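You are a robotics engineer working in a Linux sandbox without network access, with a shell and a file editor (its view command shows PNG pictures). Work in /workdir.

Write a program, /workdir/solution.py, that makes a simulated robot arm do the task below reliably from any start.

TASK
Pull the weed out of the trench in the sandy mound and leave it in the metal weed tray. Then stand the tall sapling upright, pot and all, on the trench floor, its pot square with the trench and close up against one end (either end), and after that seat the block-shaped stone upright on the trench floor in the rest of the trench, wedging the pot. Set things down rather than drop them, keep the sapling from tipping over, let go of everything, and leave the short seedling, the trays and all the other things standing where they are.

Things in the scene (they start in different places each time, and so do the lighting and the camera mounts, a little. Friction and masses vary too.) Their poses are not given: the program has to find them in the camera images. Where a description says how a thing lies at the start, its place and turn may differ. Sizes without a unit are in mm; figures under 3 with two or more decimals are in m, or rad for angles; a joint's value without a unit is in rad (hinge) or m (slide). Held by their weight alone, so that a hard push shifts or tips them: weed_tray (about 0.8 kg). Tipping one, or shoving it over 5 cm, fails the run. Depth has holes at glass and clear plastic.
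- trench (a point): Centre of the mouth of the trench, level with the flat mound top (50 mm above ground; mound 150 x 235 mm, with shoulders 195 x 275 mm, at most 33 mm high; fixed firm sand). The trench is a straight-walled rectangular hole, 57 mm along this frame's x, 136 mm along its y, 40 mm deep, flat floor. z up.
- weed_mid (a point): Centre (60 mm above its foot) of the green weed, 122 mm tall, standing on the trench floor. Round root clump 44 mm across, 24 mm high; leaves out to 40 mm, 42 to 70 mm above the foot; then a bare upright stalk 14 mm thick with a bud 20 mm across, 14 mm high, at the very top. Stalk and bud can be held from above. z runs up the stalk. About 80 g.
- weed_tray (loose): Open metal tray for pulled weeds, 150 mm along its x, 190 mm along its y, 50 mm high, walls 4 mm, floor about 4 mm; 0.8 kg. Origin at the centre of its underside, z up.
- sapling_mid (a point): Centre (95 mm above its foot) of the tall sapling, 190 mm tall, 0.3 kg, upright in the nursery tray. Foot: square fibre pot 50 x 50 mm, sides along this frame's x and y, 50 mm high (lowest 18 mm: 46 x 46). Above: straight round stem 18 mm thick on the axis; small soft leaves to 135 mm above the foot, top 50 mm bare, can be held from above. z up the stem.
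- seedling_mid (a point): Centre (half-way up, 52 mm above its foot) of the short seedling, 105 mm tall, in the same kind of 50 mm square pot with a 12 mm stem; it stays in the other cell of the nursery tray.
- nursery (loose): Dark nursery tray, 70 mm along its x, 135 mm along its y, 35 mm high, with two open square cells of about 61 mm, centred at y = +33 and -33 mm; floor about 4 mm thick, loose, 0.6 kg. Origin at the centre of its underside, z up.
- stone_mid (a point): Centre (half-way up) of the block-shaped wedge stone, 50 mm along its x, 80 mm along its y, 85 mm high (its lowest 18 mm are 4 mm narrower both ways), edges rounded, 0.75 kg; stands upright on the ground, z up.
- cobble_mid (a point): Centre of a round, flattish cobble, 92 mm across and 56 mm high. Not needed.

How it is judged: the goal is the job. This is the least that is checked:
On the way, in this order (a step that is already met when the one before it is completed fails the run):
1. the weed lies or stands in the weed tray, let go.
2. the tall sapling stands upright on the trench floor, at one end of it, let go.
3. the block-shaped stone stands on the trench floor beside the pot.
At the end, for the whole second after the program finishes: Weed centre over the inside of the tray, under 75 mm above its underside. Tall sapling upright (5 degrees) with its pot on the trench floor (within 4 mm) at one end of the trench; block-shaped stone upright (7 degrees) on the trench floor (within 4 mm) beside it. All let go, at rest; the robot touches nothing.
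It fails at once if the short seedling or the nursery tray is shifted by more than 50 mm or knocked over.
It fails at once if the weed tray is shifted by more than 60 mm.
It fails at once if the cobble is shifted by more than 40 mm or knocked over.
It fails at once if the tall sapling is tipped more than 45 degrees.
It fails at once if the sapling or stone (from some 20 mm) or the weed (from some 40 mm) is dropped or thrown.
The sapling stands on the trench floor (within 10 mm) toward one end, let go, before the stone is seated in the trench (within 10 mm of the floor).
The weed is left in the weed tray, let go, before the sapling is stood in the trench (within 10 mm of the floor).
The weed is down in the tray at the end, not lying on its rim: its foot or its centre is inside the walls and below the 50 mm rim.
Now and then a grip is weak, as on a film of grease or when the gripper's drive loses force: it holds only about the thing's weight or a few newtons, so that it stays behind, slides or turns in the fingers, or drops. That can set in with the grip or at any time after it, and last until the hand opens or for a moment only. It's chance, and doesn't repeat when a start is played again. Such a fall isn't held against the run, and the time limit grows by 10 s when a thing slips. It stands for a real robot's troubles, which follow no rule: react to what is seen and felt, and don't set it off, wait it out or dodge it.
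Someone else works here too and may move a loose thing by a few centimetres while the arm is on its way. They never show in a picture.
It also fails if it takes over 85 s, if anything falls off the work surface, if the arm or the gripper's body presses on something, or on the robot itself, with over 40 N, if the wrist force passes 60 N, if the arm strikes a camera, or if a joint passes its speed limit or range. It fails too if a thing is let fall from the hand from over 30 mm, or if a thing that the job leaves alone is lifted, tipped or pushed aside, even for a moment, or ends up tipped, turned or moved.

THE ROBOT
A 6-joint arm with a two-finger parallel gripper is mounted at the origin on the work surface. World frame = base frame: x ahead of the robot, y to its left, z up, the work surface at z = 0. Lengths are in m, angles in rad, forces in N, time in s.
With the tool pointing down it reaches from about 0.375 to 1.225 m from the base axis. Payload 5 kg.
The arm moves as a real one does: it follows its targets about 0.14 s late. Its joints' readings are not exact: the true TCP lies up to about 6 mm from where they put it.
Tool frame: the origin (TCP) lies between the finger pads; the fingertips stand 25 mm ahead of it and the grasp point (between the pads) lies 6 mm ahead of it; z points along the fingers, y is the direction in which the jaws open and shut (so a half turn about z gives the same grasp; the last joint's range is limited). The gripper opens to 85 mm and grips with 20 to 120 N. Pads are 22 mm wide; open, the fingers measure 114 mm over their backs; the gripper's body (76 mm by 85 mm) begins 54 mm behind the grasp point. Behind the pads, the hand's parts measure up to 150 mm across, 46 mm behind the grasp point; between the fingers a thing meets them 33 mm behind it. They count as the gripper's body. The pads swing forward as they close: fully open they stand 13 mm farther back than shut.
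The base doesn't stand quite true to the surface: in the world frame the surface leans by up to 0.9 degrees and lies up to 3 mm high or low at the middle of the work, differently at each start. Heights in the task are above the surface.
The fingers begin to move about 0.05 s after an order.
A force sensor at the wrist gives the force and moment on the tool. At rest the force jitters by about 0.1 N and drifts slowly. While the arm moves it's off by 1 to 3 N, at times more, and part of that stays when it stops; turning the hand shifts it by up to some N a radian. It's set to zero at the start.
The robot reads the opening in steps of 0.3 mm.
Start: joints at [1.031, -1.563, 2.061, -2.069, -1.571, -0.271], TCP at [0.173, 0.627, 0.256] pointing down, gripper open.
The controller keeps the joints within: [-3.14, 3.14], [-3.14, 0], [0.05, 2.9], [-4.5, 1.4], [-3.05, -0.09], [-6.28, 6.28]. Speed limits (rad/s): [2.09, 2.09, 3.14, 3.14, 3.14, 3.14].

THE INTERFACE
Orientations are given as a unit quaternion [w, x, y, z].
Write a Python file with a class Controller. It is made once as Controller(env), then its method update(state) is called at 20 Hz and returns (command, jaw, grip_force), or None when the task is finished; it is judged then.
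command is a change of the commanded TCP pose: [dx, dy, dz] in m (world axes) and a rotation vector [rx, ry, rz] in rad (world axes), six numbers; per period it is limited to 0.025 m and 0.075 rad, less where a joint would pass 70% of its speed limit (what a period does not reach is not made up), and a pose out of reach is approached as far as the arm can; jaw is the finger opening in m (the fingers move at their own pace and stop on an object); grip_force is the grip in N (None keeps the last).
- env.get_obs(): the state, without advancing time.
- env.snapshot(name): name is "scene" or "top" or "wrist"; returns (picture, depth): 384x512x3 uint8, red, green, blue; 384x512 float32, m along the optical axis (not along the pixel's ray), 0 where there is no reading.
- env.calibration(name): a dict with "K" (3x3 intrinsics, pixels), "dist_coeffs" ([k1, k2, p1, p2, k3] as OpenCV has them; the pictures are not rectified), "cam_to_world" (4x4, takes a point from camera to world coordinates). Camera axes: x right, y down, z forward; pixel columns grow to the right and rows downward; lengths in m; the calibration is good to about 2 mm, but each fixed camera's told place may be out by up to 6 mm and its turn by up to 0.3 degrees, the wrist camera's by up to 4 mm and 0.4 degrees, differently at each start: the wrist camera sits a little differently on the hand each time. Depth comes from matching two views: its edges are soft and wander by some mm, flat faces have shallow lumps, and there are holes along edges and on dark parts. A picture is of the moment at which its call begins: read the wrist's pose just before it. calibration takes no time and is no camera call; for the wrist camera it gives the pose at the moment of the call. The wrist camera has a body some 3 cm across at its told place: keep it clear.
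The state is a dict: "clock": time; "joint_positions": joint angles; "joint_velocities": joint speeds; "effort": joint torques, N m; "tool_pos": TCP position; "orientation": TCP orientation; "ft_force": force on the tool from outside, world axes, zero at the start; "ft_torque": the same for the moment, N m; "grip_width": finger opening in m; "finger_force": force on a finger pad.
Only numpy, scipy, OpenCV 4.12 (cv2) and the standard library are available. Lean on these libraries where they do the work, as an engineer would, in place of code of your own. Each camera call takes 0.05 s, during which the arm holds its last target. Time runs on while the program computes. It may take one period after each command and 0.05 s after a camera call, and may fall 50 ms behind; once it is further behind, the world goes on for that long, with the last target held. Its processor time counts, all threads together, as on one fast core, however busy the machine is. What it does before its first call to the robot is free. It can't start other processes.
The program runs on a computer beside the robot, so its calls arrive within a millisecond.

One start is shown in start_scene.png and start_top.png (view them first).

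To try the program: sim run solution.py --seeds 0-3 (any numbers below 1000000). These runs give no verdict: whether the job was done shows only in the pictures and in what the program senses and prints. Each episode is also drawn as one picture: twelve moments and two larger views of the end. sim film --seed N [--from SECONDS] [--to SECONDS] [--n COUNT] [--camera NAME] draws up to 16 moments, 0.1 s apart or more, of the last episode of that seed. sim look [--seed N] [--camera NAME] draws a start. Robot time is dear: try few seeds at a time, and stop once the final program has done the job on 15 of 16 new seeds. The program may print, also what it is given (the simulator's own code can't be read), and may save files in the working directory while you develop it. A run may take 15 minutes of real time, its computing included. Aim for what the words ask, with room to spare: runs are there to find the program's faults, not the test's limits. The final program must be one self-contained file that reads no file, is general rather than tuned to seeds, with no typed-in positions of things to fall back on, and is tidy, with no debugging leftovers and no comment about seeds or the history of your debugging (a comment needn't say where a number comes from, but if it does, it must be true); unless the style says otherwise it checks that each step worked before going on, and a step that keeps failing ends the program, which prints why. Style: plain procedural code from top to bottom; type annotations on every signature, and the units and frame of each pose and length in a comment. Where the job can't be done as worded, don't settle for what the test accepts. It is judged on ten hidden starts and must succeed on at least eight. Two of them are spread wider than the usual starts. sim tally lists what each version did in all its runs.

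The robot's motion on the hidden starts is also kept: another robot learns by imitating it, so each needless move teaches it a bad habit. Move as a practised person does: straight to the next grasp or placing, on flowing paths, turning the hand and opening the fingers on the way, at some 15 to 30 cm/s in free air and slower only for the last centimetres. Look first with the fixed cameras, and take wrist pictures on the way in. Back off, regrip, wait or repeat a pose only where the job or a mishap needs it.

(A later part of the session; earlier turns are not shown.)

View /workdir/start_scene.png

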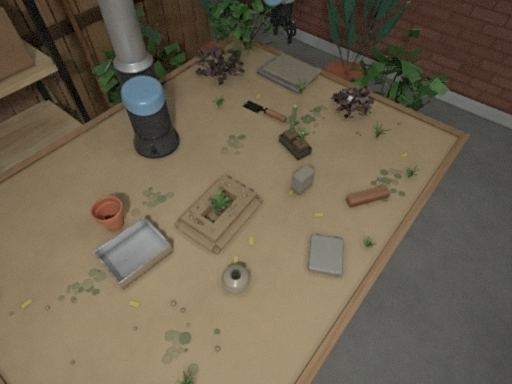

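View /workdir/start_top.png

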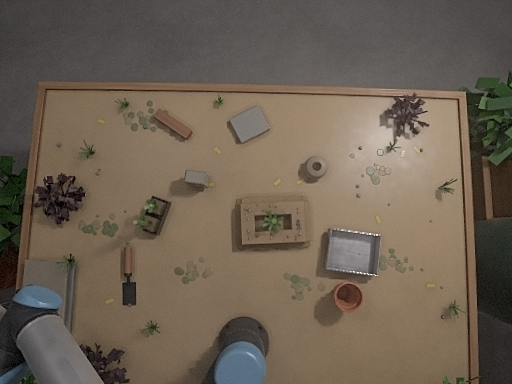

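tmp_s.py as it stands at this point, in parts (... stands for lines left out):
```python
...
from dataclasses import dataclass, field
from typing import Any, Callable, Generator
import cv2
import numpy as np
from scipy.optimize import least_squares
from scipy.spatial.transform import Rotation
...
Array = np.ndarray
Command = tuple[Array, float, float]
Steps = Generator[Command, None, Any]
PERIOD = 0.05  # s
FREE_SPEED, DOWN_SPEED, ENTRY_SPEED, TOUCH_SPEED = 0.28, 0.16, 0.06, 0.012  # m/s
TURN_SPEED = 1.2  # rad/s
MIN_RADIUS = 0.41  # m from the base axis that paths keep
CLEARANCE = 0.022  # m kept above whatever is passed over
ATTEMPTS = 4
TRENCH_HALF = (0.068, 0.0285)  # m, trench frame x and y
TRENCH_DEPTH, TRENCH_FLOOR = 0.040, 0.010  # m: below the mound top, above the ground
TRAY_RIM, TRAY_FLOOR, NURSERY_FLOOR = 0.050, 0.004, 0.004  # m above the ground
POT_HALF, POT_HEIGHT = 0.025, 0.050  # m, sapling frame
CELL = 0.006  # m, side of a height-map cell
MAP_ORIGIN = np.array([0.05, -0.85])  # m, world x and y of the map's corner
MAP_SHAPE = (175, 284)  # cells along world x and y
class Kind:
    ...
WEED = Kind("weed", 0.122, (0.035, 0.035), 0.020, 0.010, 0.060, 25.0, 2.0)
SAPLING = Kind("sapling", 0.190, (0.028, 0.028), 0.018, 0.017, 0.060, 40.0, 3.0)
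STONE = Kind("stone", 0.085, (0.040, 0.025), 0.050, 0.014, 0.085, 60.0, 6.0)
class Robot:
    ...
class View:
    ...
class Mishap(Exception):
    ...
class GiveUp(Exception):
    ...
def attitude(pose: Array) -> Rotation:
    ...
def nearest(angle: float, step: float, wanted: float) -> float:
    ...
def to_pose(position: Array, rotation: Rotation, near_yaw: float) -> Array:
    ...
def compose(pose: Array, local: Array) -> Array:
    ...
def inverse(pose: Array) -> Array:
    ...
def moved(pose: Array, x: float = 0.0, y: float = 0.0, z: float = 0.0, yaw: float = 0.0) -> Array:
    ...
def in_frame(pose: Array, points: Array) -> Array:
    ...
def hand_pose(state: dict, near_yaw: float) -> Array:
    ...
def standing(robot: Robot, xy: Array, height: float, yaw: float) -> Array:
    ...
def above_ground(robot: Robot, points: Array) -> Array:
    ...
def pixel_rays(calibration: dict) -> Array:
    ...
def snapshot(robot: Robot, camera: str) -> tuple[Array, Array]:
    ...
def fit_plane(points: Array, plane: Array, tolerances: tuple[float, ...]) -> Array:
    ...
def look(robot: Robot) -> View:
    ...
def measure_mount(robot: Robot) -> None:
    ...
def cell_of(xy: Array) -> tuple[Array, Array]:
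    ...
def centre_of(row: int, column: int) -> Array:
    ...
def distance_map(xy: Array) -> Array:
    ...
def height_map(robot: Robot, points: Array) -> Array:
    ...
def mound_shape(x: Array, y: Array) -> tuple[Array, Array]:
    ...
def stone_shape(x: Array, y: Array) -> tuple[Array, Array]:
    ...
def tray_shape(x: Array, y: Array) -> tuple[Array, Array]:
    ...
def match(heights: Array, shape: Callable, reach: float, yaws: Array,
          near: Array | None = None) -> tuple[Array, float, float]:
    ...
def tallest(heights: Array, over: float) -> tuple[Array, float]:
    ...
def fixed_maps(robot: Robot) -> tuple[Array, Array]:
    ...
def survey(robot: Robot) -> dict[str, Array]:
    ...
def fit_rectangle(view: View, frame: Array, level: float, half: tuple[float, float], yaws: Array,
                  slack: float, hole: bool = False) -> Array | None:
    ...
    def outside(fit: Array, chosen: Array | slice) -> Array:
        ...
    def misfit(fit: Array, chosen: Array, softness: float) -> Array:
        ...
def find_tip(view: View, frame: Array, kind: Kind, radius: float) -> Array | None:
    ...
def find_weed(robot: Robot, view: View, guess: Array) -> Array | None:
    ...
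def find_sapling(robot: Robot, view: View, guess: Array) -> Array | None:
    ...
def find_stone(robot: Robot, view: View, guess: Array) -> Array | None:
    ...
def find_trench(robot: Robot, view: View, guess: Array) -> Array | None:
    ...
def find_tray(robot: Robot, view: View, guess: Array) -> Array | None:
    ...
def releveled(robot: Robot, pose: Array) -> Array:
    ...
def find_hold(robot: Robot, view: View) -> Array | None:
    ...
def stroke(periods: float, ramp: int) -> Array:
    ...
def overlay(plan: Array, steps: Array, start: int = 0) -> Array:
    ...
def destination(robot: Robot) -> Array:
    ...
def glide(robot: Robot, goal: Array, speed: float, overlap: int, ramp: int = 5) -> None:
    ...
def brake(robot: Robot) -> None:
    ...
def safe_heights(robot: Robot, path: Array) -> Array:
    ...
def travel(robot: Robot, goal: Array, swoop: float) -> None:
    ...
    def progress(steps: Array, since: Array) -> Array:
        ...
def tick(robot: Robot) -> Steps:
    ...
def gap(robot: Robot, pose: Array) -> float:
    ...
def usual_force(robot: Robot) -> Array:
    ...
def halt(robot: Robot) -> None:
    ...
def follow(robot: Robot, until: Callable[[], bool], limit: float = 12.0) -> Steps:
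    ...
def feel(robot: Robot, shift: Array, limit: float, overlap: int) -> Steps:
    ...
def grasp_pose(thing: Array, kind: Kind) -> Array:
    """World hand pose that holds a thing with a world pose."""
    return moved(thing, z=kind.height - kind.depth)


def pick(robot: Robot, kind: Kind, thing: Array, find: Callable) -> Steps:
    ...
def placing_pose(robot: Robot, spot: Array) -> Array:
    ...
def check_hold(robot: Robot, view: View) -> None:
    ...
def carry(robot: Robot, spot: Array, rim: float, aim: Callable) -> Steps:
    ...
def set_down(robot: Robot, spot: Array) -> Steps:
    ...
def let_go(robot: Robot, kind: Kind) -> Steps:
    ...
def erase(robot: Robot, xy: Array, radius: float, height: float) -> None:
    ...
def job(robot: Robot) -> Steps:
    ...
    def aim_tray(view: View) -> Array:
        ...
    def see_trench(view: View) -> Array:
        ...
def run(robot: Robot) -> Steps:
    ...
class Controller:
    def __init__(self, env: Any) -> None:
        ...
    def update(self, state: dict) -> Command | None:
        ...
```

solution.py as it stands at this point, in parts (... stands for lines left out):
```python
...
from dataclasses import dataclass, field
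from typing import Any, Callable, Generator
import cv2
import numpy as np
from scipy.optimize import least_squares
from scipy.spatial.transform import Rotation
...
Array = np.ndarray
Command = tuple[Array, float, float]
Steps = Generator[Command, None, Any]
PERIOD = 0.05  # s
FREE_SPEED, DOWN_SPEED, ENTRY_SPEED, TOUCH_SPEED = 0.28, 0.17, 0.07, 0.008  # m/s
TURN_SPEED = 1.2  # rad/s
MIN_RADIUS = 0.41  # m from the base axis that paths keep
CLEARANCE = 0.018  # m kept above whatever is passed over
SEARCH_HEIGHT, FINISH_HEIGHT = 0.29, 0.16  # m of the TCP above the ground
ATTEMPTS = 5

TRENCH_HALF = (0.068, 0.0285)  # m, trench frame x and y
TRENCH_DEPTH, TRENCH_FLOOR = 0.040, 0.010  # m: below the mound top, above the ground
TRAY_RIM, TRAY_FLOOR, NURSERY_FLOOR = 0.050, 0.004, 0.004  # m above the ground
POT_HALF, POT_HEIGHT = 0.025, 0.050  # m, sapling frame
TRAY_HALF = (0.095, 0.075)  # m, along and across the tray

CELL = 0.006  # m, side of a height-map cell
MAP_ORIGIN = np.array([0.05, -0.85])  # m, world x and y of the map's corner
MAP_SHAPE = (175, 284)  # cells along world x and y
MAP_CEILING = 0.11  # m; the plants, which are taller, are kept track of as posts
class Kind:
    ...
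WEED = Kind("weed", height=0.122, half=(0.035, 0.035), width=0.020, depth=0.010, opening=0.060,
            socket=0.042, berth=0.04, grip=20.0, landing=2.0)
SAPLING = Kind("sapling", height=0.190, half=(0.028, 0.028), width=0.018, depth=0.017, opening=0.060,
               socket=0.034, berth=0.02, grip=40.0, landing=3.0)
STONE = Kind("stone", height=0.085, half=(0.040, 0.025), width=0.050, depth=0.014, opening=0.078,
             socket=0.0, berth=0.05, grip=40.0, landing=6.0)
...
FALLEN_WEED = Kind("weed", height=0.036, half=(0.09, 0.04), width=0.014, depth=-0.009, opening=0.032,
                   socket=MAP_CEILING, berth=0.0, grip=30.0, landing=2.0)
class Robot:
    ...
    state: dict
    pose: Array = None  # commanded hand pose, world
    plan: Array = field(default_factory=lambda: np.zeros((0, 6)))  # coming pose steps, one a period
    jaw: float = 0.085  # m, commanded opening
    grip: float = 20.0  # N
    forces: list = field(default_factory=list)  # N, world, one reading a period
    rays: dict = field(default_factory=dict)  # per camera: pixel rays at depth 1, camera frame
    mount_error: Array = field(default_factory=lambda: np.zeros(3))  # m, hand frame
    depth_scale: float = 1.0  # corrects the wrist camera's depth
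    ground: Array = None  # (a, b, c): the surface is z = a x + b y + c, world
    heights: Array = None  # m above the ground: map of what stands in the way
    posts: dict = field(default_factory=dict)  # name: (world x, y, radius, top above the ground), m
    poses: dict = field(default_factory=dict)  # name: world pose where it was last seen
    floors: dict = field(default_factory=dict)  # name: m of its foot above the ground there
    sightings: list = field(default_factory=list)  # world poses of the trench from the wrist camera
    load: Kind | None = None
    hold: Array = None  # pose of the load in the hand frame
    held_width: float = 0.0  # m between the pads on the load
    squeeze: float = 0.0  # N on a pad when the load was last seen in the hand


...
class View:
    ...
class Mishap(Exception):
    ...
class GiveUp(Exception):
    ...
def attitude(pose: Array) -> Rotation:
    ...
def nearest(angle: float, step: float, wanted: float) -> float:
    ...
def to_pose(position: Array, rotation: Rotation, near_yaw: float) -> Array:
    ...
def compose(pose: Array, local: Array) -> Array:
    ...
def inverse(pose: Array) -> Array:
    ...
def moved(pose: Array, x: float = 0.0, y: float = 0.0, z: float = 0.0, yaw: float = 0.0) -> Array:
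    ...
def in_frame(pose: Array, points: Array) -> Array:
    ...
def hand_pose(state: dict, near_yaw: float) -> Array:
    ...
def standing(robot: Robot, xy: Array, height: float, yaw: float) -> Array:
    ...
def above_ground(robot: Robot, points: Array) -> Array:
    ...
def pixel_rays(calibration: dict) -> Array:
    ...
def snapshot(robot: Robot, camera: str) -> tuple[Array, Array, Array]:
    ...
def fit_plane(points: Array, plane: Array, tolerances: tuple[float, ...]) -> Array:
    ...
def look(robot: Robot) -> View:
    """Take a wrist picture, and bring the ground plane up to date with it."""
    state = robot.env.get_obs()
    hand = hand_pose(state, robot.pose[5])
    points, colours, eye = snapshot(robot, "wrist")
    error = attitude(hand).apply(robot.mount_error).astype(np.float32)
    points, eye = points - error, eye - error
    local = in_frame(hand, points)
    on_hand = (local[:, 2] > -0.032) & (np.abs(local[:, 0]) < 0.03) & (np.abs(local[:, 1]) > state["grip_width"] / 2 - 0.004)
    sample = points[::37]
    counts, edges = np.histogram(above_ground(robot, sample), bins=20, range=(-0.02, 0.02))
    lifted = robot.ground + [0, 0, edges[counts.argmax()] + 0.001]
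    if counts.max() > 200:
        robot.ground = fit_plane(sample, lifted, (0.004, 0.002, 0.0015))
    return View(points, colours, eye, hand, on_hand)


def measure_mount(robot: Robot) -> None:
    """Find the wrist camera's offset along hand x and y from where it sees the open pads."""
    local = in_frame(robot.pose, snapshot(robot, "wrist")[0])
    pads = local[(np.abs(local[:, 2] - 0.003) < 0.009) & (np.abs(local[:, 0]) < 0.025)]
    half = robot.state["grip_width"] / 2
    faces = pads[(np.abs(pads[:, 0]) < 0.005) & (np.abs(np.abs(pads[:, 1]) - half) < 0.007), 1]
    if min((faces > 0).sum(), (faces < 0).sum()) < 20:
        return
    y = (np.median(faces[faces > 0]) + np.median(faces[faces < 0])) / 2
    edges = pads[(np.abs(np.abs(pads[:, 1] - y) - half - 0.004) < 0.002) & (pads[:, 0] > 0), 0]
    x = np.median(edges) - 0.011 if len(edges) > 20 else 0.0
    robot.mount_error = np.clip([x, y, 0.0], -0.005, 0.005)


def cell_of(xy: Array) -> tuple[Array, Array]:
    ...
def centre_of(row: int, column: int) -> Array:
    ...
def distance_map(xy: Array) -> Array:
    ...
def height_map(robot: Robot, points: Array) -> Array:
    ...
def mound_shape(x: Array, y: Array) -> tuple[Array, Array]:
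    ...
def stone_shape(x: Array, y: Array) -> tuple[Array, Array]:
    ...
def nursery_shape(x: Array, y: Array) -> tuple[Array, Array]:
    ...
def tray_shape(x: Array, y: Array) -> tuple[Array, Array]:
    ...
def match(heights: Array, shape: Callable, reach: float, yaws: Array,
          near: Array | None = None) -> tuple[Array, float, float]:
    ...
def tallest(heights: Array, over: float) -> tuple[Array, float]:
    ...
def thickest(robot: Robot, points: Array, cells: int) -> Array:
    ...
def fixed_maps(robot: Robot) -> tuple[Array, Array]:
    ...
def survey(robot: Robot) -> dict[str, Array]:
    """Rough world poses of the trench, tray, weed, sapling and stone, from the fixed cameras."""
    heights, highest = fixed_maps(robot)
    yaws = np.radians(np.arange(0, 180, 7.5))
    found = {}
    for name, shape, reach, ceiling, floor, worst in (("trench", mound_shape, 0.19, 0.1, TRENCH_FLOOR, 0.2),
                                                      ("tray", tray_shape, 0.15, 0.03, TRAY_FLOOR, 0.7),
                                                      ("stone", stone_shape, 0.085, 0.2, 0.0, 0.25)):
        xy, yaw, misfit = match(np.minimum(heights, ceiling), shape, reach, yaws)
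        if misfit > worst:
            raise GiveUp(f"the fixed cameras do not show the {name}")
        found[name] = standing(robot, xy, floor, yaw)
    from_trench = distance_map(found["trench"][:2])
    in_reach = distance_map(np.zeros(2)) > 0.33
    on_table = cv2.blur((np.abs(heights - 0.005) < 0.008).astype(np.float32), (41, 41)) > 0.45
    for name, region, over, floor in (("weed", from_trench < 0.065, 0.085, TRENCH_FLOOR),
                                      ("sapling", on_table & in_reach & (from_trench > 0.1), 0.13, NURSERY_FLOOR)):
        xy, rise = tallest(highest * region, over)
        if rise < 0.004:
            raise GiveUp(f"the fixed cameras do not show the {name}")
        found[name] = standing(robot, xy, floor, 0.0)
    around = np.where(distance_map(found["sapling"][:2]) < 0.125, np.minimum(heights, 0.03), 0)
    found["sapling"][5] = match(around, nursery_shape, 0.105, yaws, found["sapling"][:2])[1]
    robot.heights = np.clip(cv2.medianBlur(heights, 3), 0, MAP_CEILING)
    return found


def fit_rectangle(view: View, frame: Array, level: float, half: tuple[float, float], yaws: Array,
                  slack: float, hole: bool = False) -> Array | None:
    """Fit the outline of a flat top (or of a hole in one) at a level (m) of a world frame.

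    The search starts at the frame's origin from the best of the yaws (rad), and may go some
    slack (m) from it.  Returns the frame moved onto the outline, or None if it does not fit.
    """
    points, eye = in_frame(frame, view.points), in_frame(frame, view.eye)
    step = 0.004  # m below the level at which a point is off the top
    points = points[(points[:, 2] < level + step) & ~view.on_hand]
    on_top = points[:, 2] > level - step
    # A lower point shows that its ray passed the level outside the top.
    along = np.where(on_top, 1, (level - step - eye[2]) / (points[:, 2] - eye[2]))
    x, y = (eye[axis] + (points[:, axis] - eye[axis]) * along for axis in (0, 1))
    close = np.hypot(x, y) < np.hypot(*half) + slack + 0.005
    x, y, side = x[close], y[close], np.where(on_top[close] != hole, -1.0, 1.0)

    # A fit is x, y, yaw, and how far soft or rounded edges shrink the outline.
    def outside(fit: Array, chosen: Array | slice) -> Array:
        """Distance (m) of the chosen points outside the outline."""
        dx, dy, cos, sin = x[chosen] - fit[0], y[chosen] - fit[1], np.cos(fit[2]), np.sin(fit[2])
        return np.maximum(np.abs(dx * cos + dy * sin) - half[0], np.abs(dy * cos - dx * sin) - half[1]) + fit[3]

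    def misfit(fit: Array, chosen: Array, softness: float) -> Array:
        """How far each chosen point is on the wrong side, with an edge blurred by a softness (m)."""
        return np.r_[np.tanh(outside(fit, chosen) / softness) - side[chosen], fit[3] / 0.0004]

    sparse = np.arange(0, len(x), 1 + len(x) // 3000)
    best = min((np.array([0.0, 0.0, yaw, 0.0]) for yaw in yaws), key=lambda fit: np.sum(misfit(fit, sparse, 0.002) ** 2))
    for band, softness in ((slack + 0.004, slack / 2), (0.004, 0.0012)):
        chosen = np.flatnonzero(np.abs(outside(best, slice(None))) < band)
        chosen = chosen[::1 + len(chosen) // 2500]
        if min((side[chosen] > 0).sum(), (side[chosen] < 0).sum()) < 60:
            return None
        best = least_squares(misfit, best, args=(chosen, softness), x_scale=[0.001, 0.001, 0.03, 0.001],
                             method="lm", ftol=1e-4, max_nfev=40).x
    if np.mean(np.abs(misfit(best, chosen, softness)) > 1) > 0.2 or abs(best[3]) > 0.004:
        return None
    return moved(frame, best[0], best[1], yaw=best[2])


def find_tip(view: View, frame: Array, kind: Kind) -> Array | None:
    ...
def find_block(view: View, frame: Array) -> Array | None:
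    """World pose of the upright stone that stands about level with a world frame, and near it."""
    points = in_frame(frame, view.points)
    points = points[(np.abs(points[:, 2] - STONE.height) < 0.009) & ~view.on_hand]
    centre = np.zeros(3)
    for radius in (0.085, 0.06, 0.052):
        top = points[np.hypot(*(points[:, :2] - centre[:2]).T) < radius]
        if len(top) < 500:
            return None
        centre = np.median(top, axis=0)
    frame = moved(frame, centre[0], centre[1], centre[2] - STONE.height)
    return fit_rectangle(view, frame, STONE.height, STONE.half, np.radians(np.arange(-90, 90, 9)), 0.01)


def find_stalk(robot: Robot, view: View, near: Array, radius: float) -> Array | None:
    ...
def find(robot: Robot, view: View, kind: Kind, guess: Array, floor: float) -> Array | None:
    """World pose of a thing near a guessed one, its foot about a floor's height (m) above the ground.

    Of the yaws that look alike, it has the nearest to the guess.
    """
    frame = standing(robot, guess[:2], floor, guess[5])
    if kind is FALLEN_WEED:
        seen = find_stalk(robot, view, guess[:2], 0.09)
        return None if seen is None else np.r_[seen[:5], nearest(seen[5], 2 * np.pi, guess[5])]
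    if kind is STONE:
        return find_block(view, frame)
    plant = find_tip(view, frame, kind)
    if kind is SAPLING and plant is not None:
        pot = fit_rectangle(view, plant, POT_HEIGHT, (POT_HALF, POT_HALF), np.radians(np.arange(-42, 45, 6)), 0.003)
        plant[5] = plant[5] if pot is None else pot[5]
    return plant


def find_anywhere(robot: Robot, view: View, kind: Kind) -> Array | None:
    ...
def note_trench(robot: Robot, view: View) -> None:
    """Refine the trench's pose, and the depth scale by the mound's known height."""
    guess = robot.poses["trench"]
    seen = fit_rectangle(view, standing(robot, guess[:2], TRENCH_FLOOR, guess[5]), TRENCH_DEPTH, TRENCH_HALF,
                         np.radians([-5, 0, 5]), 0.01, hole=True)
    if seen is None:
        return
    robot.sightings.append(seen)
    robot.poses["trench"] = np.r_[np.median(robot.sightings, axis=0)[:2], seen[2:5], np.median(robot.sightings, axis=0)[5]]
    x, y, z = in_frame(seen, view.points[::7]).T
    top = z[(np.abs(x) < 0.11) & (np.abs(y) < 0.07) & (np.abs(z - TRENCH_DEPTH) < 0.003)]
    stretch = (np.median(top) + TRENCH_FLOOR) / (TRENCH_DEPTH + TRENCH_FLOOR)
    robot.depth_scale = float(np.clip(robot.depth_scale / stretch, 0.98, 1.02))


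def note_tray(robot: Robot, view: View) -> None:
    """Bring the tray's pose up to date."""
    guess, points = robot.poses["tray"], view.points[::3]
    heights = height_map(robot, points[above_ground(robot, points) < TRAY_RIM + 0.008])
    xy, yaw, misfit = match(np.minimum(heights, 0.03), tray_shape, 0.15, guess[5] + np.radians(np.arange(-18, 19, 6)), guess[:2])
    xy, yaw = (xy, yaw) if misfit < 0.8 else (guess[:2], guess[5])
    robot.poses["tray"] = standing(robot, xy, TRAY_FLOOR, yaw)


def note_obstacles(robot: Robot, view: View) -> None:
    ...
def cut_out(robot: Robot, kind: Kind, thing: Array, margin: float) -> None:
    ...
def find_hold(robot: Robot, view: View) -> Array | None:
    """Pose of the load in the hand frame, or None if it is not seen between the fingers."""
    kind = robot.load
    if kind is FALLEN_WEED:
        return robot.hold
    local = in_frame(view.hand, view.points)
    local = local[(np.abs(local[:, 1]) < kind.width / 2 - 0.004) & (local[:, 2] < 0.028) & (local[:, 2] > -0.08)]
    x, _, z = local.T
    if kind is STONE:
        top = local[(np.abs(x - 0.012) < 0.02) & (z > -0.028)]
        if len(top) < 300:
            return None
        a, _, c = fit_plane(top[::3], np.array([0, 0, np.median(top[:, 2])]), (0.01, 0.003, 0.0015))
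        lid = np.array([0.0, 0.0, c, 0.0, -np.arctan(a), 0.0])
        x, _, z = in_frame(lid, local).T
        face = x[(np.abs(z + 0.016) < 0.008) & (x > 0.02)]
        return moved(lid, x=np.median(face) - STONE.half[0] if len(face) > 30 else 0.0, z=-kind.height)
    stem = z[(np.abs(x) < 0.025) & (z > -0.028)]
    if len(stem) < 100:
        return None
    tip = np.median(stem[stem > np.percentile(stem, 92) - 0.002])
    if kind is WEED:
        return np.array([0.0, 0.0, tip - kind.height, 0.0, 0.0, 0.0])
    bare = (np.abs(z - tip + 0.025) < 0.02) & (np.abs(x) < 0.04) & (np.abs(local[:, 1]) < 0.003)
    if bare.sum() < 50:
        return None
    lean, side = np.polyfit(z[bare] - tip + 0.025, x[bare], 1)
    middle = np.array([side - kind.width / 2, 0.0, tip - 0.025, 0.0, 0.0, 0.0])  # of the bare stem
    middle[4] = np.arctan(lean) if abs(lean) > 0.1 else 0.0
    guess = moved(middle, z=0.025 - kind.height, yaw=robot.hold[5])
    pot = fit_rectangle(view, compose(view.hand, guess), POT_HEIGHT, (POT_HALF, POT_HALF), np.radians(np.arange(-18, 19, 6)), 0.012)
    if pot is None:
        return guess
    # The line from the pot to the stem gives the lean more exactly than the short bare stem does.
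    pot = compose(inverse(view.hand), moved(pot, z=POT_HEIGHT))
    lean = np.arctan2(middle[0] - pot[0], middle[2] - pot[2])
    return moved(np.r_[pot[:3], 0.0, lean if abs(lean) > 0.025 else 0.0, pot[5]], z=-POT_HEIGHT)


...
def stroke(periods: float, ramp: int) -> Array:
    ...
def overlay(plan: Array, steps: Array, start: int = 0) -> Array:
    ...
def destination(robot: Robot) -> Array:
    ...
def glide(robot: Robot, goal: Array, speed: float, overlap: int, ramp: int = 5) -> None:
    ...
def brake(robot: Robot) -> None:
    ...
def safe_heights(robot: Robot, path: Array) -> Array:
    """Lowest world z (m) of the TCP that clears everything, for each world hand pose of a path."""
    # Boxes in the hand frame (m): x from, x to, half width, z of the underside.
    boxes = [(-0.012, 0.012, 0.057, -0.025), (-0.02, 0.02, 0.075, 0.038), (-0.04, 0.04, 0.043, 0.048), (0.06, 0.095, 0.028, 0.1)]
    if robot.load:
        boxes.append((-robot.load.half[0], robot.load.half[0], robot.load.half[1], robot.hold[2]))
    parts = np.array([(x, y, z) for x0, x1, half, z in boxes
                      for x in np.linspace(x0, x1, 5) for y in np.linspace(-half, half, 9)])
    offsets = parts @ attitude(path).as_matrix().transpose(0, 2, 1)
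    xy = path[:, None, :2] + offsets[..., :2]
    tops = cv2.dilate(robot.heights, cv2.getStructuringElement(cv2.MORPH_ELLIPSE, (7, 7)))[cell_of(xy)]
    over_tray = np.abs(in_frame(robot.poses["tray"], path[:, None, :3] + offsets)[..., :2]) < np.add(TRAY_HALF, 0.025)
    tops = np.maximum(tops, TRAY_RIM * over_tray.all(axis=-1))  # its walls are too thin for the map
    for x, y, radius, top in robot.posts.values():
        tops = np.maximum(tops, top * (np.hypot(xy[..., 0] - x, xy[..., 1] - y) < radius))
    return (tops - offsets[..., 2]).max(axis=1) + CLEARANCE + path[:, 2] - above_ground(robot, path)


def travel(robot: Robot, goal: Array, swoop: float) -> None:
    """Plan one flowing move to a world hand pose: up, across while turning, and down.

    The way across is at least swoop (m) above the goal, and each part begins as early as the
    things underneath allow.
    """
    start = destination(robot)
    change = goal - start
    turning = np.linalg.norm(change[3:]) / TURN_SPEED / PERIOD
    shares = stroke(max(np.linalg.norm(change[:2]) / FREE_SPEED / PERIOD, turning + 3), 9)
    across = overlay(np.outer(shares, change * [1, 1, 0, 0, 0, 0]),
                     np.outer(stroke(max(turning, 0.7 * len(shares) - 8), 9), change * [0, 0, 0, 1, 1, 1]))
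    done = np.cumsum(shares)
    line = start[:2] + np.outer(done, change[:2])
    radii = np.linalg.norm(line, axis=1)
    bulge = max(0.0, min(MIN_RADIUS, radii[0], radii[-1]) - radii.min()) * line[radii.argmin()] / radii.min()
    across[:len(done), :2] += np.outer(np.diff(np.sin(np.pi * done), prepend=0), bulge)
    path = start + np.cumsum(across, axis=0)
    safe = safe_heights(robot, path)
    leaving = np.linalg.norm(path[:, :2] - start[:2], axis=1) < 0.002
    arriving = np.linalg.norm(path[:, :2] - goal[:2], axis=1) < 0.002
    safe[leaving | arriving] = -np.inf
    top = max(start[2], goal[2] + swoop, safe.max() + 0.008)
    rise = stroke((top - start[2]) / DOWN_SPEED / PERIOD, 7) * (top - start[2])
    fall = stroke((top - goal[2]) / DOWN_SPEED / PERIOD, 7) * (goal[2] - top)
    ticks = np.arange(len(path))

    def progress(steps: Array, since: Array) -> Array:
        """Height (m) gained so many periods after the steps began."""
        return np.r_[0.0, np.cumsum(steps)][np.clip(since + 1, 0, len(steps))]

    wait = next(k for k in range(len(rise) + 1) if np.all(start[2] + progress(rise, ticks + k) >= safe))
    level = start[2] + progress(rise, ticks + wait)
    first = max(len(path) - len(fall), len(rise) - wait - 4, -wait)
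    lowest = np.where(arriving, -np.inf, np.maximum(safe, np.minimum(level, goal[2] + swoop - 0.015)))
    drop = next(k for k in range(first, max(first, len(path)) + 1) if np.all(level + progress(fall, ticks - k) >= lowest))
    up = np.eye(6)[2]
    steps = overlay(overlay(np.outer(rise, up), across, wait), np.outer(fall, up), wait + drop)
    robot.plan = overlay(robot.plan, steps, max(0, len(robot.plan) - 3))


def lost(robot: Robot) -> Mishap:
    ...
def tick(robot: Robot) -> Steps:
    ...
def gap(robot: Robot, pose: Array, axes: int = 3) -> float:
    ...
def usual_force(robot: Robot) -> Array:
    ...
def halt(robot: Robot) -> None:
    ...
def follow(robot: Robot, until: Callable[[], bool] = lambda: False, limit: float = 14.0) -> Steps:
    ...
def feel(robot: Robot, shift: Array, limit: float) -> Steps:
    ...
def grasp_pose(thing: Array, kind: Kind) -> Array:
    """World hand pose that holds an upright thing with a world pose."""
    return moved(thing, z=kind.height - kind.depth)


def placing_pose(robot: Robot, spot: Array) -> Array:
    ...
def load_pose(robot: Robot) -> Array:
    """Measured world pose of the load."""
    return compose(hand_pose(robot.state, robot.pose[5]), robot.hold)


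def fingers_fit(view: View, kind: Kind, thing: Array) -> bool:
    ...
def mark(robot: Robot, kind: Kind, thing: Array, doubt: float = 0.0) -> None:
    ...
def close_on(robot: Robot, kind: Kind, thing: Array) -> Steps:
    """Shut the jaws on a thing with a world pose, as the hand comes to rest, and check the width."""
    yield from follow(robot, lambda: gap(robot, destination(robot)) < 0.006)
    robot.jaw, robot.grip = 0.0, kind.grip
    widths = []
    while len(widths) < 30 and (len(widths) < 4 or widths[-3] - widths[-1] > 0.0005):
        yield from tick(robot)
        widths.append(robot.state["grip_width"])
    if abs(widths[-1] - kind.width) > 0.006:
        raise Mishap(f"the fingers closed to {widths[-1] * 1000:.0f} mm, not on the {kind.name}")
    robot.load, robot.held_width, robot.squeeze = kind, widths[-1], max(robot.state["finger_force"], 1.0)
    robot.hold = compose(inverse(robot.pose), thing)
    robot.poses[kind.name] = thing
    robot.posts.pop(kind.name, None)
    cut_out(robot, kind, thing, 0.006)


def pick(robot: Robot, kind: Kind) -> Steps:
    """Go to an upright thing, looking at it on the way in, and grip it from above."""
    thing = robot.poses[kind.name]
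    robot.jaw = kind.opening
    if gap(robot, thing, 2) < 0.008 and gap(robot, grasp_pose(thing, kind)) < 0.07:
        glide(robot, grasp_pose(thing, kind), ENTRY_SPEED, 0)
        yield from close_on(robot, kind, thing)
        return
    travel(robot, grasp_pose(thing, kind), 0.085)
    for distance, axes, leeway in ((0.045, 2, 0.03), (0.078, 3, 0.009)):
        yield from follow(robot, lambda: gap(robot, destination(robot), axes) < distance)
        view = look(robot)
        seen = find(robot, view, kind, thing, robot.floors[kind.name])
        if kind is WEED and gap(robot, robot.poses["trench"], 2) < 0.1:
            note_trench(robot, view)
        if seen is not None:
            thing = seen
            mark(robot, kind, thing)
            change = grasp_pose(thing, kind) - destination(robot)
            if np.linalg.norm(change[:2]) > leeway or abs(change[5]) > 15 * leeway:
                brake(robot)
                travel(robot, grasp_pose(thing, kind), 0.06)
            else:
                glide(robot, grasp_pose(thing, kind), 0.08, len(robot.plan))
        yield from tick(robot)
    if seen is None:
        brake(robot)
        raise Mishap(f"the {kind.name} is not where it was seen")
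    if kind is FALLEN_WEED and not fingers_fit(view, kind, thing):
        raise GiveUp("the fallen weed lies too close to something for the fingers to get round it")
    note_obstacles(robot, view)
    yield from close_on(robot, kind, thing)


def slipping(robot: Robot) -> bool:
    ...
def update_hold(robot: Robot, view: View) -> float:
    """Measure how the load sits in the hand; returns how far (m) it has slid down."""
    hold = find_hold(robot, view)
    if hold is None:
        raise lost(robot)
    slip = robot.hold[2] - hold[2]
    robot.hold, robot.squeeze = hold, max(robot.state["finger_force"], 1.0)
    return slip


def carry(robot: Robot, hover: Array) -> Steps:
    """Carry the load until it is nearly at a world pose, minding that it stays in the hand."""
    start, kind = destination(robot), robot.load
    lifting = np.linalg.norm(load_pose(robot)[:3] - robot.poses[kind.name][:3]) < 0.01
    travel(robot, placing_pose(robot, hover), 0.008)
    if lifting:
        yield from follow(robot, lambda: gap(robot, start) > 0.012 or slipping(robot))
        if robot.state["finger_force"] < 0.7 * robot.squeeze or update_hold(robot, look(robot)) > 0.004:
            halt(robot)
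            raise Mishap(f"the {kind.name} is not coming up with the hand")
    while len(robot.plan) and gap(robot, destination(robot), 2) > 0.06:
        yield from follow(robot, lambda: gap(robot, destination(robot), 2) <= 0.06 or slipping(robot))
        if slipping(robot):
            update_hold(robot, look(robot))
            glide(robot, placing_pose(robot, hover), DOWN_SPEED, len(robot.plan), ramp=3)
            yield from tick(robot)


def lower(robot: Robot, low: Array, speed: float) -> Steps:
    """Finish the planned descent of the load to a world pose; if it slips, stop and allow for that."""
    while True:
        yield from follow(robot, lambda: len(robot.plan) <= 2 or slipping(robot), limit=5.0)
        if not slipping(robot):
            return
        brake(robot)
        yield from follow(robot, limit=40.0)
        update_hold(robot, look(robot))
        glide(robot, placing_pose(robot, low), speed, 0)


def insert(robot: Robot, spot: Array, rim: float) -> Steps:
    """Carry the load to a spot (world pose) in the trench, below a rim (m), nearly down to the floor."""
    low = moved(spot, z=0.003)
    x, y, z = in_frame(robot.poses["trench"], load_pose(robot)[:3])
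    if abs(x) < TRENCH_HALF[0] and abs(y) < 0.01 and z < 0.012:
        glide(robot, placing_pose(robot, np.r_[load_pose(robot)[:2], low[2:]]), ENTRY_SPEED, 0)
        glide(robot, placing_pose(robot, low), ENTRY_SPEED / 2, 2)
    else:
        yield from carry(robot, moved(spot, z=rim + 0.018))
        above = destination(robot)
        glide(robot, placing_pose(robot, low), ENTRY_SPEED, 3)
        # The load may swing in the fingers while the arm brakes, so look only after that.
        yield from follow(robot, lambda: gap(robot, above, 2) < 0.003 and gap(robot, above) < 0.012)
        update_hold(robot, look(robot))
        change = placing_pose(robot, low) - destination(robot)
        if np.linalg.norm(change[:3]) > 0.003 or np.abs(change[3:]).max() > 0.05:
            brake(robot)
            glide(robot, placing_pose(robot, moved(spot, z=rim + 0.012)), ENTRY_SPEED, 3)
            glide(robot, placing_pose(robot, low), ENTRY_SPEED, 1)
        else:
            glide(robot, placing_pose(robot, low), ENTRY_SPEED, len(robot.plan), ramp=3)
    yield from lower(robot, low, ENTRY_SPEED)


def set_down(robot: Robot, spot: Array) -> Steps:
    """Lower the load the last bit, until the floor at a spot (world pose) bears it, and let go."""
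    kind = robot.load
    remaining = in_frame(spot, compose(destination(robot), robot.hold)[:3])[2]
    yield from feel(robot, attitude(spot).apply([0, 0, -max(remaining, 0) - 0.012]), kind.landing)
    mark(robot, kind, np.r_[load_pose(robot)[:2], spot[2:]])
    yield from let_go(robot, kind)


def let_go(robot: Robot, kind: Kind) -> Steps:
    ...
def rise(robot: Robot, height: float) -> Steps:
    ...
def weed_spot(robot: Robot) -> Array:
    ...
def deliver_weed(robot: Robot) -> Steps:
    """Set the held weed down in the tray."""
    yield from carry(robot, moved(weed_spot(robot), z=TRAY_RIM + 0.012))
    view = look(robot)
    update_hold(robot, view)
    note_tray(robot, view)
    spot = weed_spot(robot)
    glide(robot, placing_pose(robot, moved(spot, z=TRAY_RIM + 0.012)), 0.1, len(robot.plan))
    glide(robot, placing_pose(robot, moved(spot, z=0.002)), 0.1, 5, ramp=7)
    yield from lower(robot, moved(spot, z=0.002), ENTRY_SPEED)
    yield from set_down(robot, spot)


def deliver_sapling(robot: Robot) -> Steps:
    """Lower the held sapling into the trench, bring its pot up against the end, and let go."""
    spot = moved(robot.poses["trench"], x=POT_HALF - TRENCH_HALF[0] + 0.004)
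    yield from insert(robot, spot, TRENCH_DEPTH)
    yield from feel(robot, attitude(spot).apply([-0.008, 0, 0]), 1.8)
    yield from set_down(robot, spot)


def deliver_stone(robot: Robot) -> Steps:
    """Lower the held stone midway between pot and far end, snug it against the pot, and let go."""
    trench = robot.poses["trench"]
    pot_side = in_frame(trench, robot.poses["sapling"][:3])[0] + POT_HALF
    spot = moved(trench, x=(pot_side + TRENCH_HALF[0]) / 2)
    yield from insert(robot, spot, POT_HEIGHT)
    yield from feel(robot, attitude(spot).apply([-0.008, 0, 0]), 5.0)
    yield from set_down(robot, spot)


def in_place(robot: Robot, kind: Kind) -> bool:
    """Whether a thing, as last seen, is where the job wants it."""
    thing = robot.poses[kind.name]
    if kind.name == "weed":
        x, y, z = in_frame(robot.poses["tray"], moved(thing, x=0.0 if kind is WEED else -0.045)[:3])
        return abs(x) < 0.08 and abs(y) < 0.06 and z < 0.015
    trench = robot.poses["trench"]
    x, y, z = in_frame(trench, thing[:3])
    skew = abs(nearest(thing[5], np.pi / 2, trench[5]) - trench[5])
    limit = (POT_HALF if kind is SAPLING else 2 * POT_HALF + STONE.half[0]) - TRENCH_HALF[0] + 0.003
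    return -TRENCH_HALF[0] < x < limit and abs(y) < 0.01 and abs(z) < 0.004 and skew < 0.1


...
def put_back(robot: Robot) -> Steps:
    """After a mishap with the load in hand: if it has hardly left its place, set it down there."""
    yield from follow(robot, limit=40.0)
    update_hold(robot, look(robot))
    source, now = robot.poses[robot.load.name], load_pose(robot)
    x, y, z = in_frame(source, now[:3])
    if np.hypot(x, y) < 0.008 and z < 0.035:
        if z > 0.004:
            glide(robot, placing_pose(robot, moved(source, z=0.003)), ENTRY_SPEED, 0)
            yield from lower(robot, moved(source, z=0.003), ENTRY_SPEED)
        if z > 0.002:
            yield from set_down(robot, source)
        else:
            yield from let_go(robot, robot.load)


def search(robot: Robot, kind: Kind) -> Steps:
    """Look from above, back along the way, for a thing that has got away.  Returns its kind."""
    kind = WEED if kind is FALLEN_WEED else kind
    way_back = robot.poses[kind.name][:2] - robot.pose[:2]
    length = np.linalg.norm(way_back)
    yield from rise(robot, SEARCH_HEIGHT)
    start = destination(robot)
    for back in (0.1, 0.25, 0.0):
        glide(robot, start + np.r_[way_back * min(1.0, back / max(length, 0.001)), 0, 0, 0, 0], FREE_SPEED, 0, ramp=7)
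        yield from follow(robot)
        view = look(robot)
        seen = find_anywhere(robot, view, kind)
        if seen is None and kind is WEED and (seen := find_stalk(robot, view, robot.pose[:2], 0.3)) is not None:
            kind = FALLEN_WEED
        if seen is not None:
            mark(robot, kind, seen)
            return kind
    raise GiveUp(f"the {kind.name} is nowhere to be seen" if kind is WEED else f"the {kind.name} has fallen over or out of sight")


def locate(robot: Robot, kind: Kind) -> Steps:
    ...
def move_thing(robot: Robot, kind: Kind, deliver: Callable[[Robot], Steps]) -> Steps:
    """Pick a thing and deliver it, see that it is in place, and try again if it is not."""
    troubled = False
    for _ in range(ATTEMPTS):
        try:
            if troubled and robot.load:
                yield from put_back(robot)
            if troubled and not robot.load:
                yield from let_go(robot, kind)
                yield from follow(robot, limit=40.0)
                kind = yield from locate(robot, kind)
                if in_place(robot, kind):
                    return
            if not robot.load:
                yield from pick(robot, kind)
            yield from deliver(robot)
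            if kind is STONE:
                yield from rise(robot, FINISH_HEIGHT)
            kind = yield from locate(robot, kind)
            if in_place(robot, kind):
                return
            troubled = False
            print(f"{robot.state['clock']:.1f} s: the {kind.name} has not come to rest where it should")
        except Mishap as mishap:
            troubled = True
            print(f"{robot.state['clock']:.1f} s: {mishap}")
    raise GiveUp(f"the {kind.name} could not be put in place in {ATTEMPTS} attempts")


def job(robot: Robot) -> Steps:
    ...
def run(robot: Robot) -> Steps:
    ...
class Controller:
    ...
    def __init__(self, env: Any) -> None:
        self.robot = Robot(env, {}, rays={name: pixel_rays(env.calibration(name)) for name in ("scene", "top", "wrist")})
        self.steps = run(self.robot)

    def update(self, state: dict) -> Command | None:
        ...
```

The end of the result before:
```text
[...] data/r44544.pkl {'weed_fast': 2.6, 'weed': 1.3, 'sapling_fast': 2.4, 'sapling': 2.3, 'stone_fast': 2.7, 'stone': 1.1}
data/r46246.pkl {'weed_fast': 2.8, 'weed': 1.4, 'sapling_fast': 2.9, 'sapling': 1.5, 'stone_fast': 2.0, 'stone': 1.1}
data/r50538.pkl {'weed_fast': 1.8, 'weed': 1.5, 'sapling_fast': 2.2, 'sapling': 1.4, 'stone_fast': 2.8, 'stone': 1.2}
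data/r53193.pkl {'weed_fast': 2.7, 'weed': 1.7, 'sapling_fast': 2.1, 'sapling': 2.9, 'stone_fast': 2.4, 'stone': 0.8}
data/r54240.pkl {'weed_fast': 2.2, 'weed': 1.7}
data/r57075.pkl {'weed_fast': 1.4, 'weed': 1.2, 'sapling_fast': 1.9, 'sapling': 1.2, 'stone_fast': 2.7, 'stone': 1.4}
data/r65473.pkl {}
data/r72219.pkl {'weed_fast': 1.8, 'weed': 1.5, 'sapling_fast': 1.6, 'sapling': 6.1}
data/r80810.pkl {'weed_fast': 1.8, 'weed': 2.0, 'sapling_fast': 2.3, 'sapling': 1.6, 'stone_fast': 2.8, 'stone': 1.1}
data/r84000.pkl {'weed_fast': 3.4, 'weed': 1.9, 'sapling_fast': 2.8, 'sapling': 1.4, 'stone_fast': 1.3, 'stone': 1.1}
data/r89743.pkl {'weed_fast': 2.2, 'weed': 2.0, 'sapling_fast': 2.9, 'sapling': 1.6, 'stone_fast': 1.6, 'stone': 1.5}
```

```bash
cd /workdir; python3 - <<'E'
s=open('solution.py').read()
def rep(a,b,n=1):
    global s
    assert s.count(a)==n,(s.count(a),a); s=s.replace(a,b)
s=s.replace("yield from rise(","yield from climb(").replace("def rise(","def climb(")
rep("def lower(robot: Robot, low: Array, speed: float)","def lower(robot: Robot, low: Array)")
rep("placing_pose(robot, low), speed, 0)","placing_pose(robot, low), ENTRY_SPEED, 0)")
rep("lower(robot, low, ENTRY_SPEED)","lower(robot, low)")
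rep("lower(robot, moved(spot, z=0.002), ENTRY_SPEED)","lower(robot, moved(spot, z=0.002))")
rep("lower(robot, moved(source, z=0.003), ENTRY_SPEED)","lower(robot, moved(source, z=0.003))")
rep('''    on_hand = (local[:, 2] > -0.032) & (np.abs(local[:, 0]) < 0.03) & (np.abs(local[:, 1]) > state["grip_width"] / 2 - 0.004)
''','''    x, y, z = local.T  # m, hand frame
    on_hand = (z > 0.03) | ((z > -0.032) & (np.abs(x) < 0.03) & (np.abs(y) > state["grip_width"] / 2 - 0.004))
'''); rep('''    local = in_frame(hand, points)
    x, y, z = local.T''','''    x, y, z = in_frame(hand, points).T''')
rep('''    robot.load, robot.held_width, robot.squeeze = kind, widths[-1], max(robot.state["finger_force"], 1.0)
''','''    if robot.state["finger_force"] < 0.6 * kind.grip:
        raise Mishap(f"the grip on the {kind.name} is weak")
    robot.load, robot.held_width, robot.squeeze = kind, widths[-1], robot.state["finger_force"]
''')
rep('hold, max(robot.state["finger_force"], 1.0)','hold, robot.state["finger_force"]')
rep('''    best = min((np.array([0.0, 0.0, yaw, 0.0]) for yaw in yaws), key=''','''    starts = [np.array([0.0, 0.0, yaw, 0.0]) for yaw in yaws]
    best = min(starts, key=''')
rep('''    robot.poses["trench"] = np.r_[np.median(robot.sightings, axis=0)[:2], seen[2:5], np.median(robot.sightings, axis=0)[5]]
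    x, y, z = in_frame(seen, view.points[::7]).T
''','''    middle = np.median(robot.sightings, axis=0)
    robot.poses["trench"] = np.r_[middle[:2], seen[2:5], middle[5]]
    x, y, z = in_frame(seen, view.points[::7]).T  # m, trench frame
''')
rep('''    xy, yaw, misfit = match(np.minimum(heights, 0.03), tray_shape, 0.15, guess[5] + np.radians(np.arange(-18, 19, 6)), guess[:2])
''','''    yaws = guess[5] + np.radians(np.arange(-18, 19, 6))
    xy, yaw, misfit = match(np.minimum(heights, 0.03), tray_shape, 0.15, yaws, guess[:2])
''')
rep('''POT_HEIGHT, (POT_HALF, POT_HALF), np.radians(np.arange(-18, 19, 6)), 0.012)''','''POT_HEIGHT, (POT_HALF, POT_HALF),
                        np.radians(np.arange(-18, 19, 6)), 0.012)''')
rep('''(-0.02, 0.02, 0.075, 0.038), (-0.04, 0.04, 0.043, 0.048), (0.06, 0.095, 0.028, 0.1)]''','''(-0.02, 0.02, 0.075, 0.038),  # fingers, their links
             (-0.04, 0.04, 0.043, 0.048), (0.06, 0.095, 0.028, 0.1)]  # gripper body, wrist camera''')
rep('''    drop = next(k for k in range(first, max(first, len(path)) + 1) if np''','''    drop = next(k for k in range(first, max(first, len(path)) + 1)
                if np''')
rep('''    raise GiveUp(f"the {kind.name} is nowhere to be seen" if kind is WEED else f"the {kind.name} has fallen over or out of sight")''','''    raise GiveUp(f"the {kind.name} " + ("is nowhere to be seen" if kind is WEED else "has fallen over or out of sight"))''')
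rep('''        self.robot = Robot(env, {}, rays={name: pixel_rays(env.calibration(name)) for name in ("scene", "top", "wrist")})
''','''        rays = {name: pixel_rays(env.calibration(name)) for name in ("scene", "top", "wrist")}
        self.robot = Robot(env, {}, rays=rays)
''')
# units and frames of local poses and lengths
for a,c in [('    local = in_frame(robot.pose, snapshot(robot, "wrist")[0])','m, hand frame'),
 ('    x = np.median(edges) - 0.011 if len(edges) > 20 else 0.0','a pad is 22 mm wide'),
 ('    points, eye = in_frame(frame, view.points), in_frame(frame, view.eye)','m, in that frame'),
 ('    local = in_frame(view.hand, view.points)','m, hand frame'),
 ('        lid = np.array([0.0, 0.0, c, 0.0, -np.arctan(a), 0.0])','pose of its top, hand frame'),
 ('    tip = np.median(stem[stem > np.percentile(stem, 92) - 0.002])','m, hand frame z'),
 ('    path = start + np.cumsum(across, axis=0)','world hand poses, one a period'),
 ('    top = max(start[2], goal[2] + swoop, safe.max() + 0.008)','m, world z of the way across'),
 ('    low = moved(spot, z=0.003)','world pose of the load'),
 ('    x, y, z = in_frame(robot.poses["trench"], load_pose(robot)[:3])','m, trench frame'),
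 ('    if abs(x) < TRENCH_HALF[0] and abs(y) < 0.01 and z < 0.012:','already down in the trench'),
 ('        above = destination(robot)','world hand pose'),
 ('    remaining = in_frame(spot, compose(destination(robot), robot.hold)[:3])[2]','m above the floor'),
 ('    spot = moved(robot.poses["trench"], x=POT_HALF - TRENCH_HALF[0] + 0.004)','world pose, 4 mm off the end'),
 ('    pot_side = in_frame(trench, robot.poses["sapling"][:3])[0] + POT_HALF','m, trench frame x'),
 ('    spot = moved(trench, x=(pot_side + TRENCH_HALF[0]) / 2)','world pose'),
 ('    x, y, z = in_frame(trench, thing[:3])','m, trench frame'),
 ('    skew = abs(nearest(thing[5], np.pi / 2, trench[5]) - trench[5])','rad'),
 ('    x, y, z = in_frame(source, now[:3])','m from where it was gripped'),
 ('    source, now = robot.poses[robot.load.name], load_pose(robot)','world poses'),
 ('    way_back = robot.poses[kind.name][:2] - robot.pose[:2]','m, world xy'),
 ('    for back in (0.1, 0.25, 0.0):','m'),
 ('    for radius in (0.085, 0.06, 0.052):','m, closing in on its top'),
 ('    spot = weed_spot(robot)','world pose'),
 ('    start, kind = destination(robot), robot.load','start: world hand pose'),
 ('        x, y, z = in_frame(robot.poses["tray"], moved(thing, x=0.0 if kind is WEED else -0.045)[:3])','m, tray frame'),
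 ('    thing = robot.poses[kind.name]\n    robot.jaw',None)]:
    if c: rep(a+'\n',a+'  # '+c+'\n')
rep('''    for distance, axes, leeway in''','''    # Look at two distances (m) from the grasp; a correction over the leeway (m) needs a new path.
    for distance, axes, leeway in''')
rep('''    for name, shape, reach, ceiling, floor, worst in''','''    # Reach, ceiling (to which the map is cut) and floor (of the foot above the ground) are in m.
    for name, shape, reach, ceiling, floor, worst in''')
rep('"""Go to an upright thing, looking','"""Go to a thing, looking')
rep('"""World hand pose that holds an upright thing with','"""World hand pose that holds a thing with')
rep('''    limit = (POT_HALF if kind is SAPLING''','''    # The pot must be within 3 mm of the end, and the stone within 3 mm of where it meets the pot.
    limit = (POT_HALF if kind is SAPLING''')
open('solution.py','w').write(s)
E
awk 'length>120{print FNR": "length}' solution.py; python3 -c "import solution"; sim run solution.py --seeds 100-105
```

```text
seed 100: ran (28.07 s, 0.12 s of it while the program computed)
  peaks (forces smoothed over 0.04 s; joint_speed as a share of its limit): {'wrist_N': 10.38, 'joint_speed': 0.35}
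  printed:
    Done. In the trench frame the pot stands at [-41.3  -0.9  -0.1] mm and the stone at [22.1 -0.9  0.4] mm.
seed 101: ran (25.44 s, 0.14 s of it while the program computed)
  peaks (forces smoothed over 0.04 s; joint_speed as a share of its limit): {'wrist_N': 22.38, 'joint_speed': 0.31}
  printed:
    Done. In the trench frame the pot stands at [-41.5  -0.   -0.5] mm and the stone at [22.2  0.6  0.4] mm.
seed 102: ran (26.44 s, 0.14 s of it while the program computed)
  peaks (forces smoothed over 0.04 s; joint_speed as a share of its limit): {'wrist_N': 12.04, 'joint_speed': 0.44}; upsets: ['wedge_stone was moved 26 mm at 18.5 s']
  printed:
    Done. In the trench frame the pot stands at [-41.1   0.1  -0.6] mm and the stone at [22.5  0.9  0.1] mm.
seed 103: ran (26.89 s, 0.14 s of it while the program computed)
  peaks (forces smoothed over 0.04 s; joint_speed as a share of its limit): {'wrist_N': 21.79, 'joint_speed': 0.34}; upsets: ['wedge_stone was moved 18 mm at 2.9 s']
  printed:
    19.4 s: the stone is not coming up with the hand
    Done. In the trench frame the pot stands at [-41.6  -0.1  -0.1] mm and the stone at [22.3  0.7  0.8] mm.
seed 104: ran (27.52 s, 0.12 s of it while the program computed)
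  peaks (forces smoothed over 0.04 s; joint_speed as a share of its limit): {'wrist_N': 16.06, 'joint_speed': 0.32}
  printed:
    Done. In the trench frame the pot stands at [-40.8  -0.8  -0.4] mm and the stone at [22.6 -0.8 -0. ] mm.
seed 105: ran (26.43 s, 0.13 s of it while the program computed)
  peaks (forces smoothed over 0.04 s; joint_speed as a share of its limit): {'wrist_N': 13.13, 'joint_speed': 0.31}; upsets: ['wedge_stone was moved 29 mm at 12.0 s']
  printed:
    Done. In the trench frame the pot stands at [-41.9  -0.6  -0.3] mm and the stone at [22.2 -0.3  0.1] mm.
seed 100 drawn, picture: /workdir/pics/film_48_100.png
seed 101 drawn, picture: /workdir/pics/film_48_101.png
seed 102 drawn, picture: /workdir/pics/film_48_102.png
seed 103 drawn, picture: /workdir/pics/film_48_103.png
seed 104 drawn, picture: /workdir/pics/film_48_104.png
seed 105 drawn, picture: /workdir/pics/film_48_105.png
6 run
```

View /workdir/pics/film_48_103.png

```bash
cd /workdir; sim run solution.py --seeds 106-110 | grep -v drawn
```

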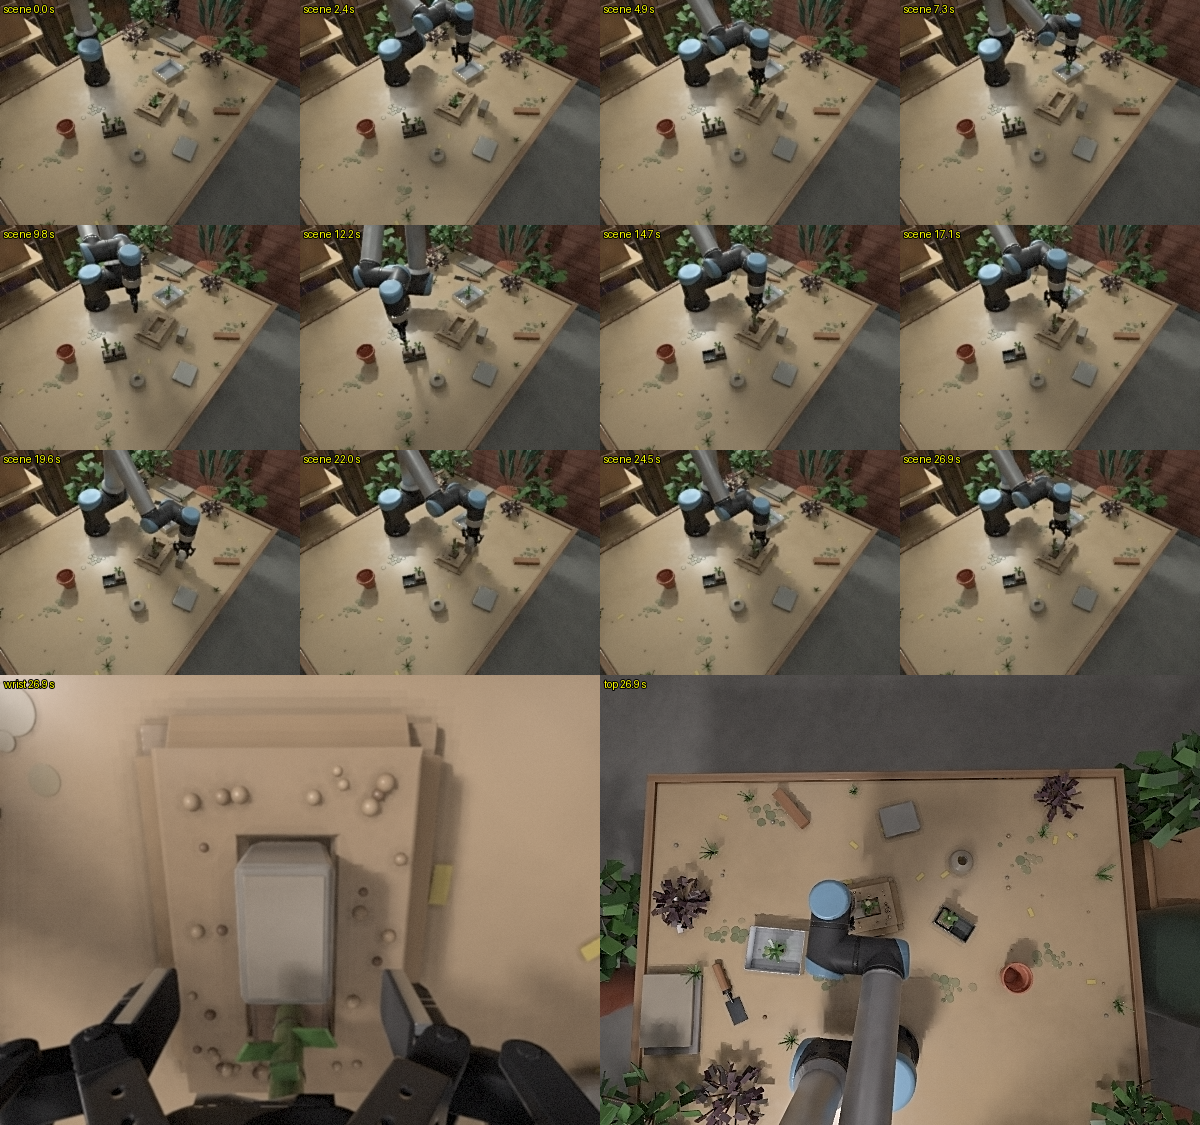

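```text
seed 106: ran (27.02 s, 0.12 s of it while the program computed)
  peaks (forces smoothed over 0.04 s; joint_speed as a share of its limit): {'wrist_N': 12.0, 'joint_speed': 0.47}
  printed:
    Done. In the trench frame the pot stands at [-41.3  -1.   -0.6] mm and the stone at [22.3 -0.6 -0. ] mm.
seed 107: ran (28.27 s, 0.12 s of it while the program computed)
  peaks (forces smoothed over 0.04 s; joint_speed as a share of its limit): {'wrist_N': 11.87, 'joint_speed': 0.33}
  printed:
    Done. In the trench frame the pot stands at [-41.4   0.2  -0.1] mm and the stone at [22.5  1.4  0.4] mm.
seed 108: ran (27.18 s, 0.13 s of it while the program computed)
  peaks (forces smoothed over 0.04 s; joint_speed as a share of its limit): {'wrist_N': 11.05, 'joint_speed': 0.5}; upsets: ['wedge_stone was moved 27 mm at 19.3 s']
  printed:
    Done. In the trench frame the pot stands at [-41.2  -0.7  -0.4] mm and the stone at [22.6 -0.5  0.2] mm.
seed 109: ran (27.34 s, 0.14 s of it while the program computed)
  peaks (forces smoothed over 0.04 s; joint_speed as a share of its limit): {'wrist_N': 15.9, 'joint_speed': 0.46}
  printed:
    19.6 s: the stone is not coming up with the hand
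    Done. In the trench frame the pot stands at [-41.5  -0.1  -0.5] mm and the stone at [21.8  0.2  0.1] mm.
seed 110: ran (26.42 s, 0.12 s of it while the program computed)
  peaks (forces smoothed over 0.04 s; joint_speed as a share of its limit): {'wrist_N': 15.63, 'joint_speed': 0.43}
  printed:
    Done. In the trench frame the pot stands at [-41.2  -0.5  -0.6] mm and the stone at [22.3 -0.6 -0.4] mm.
5 run
```

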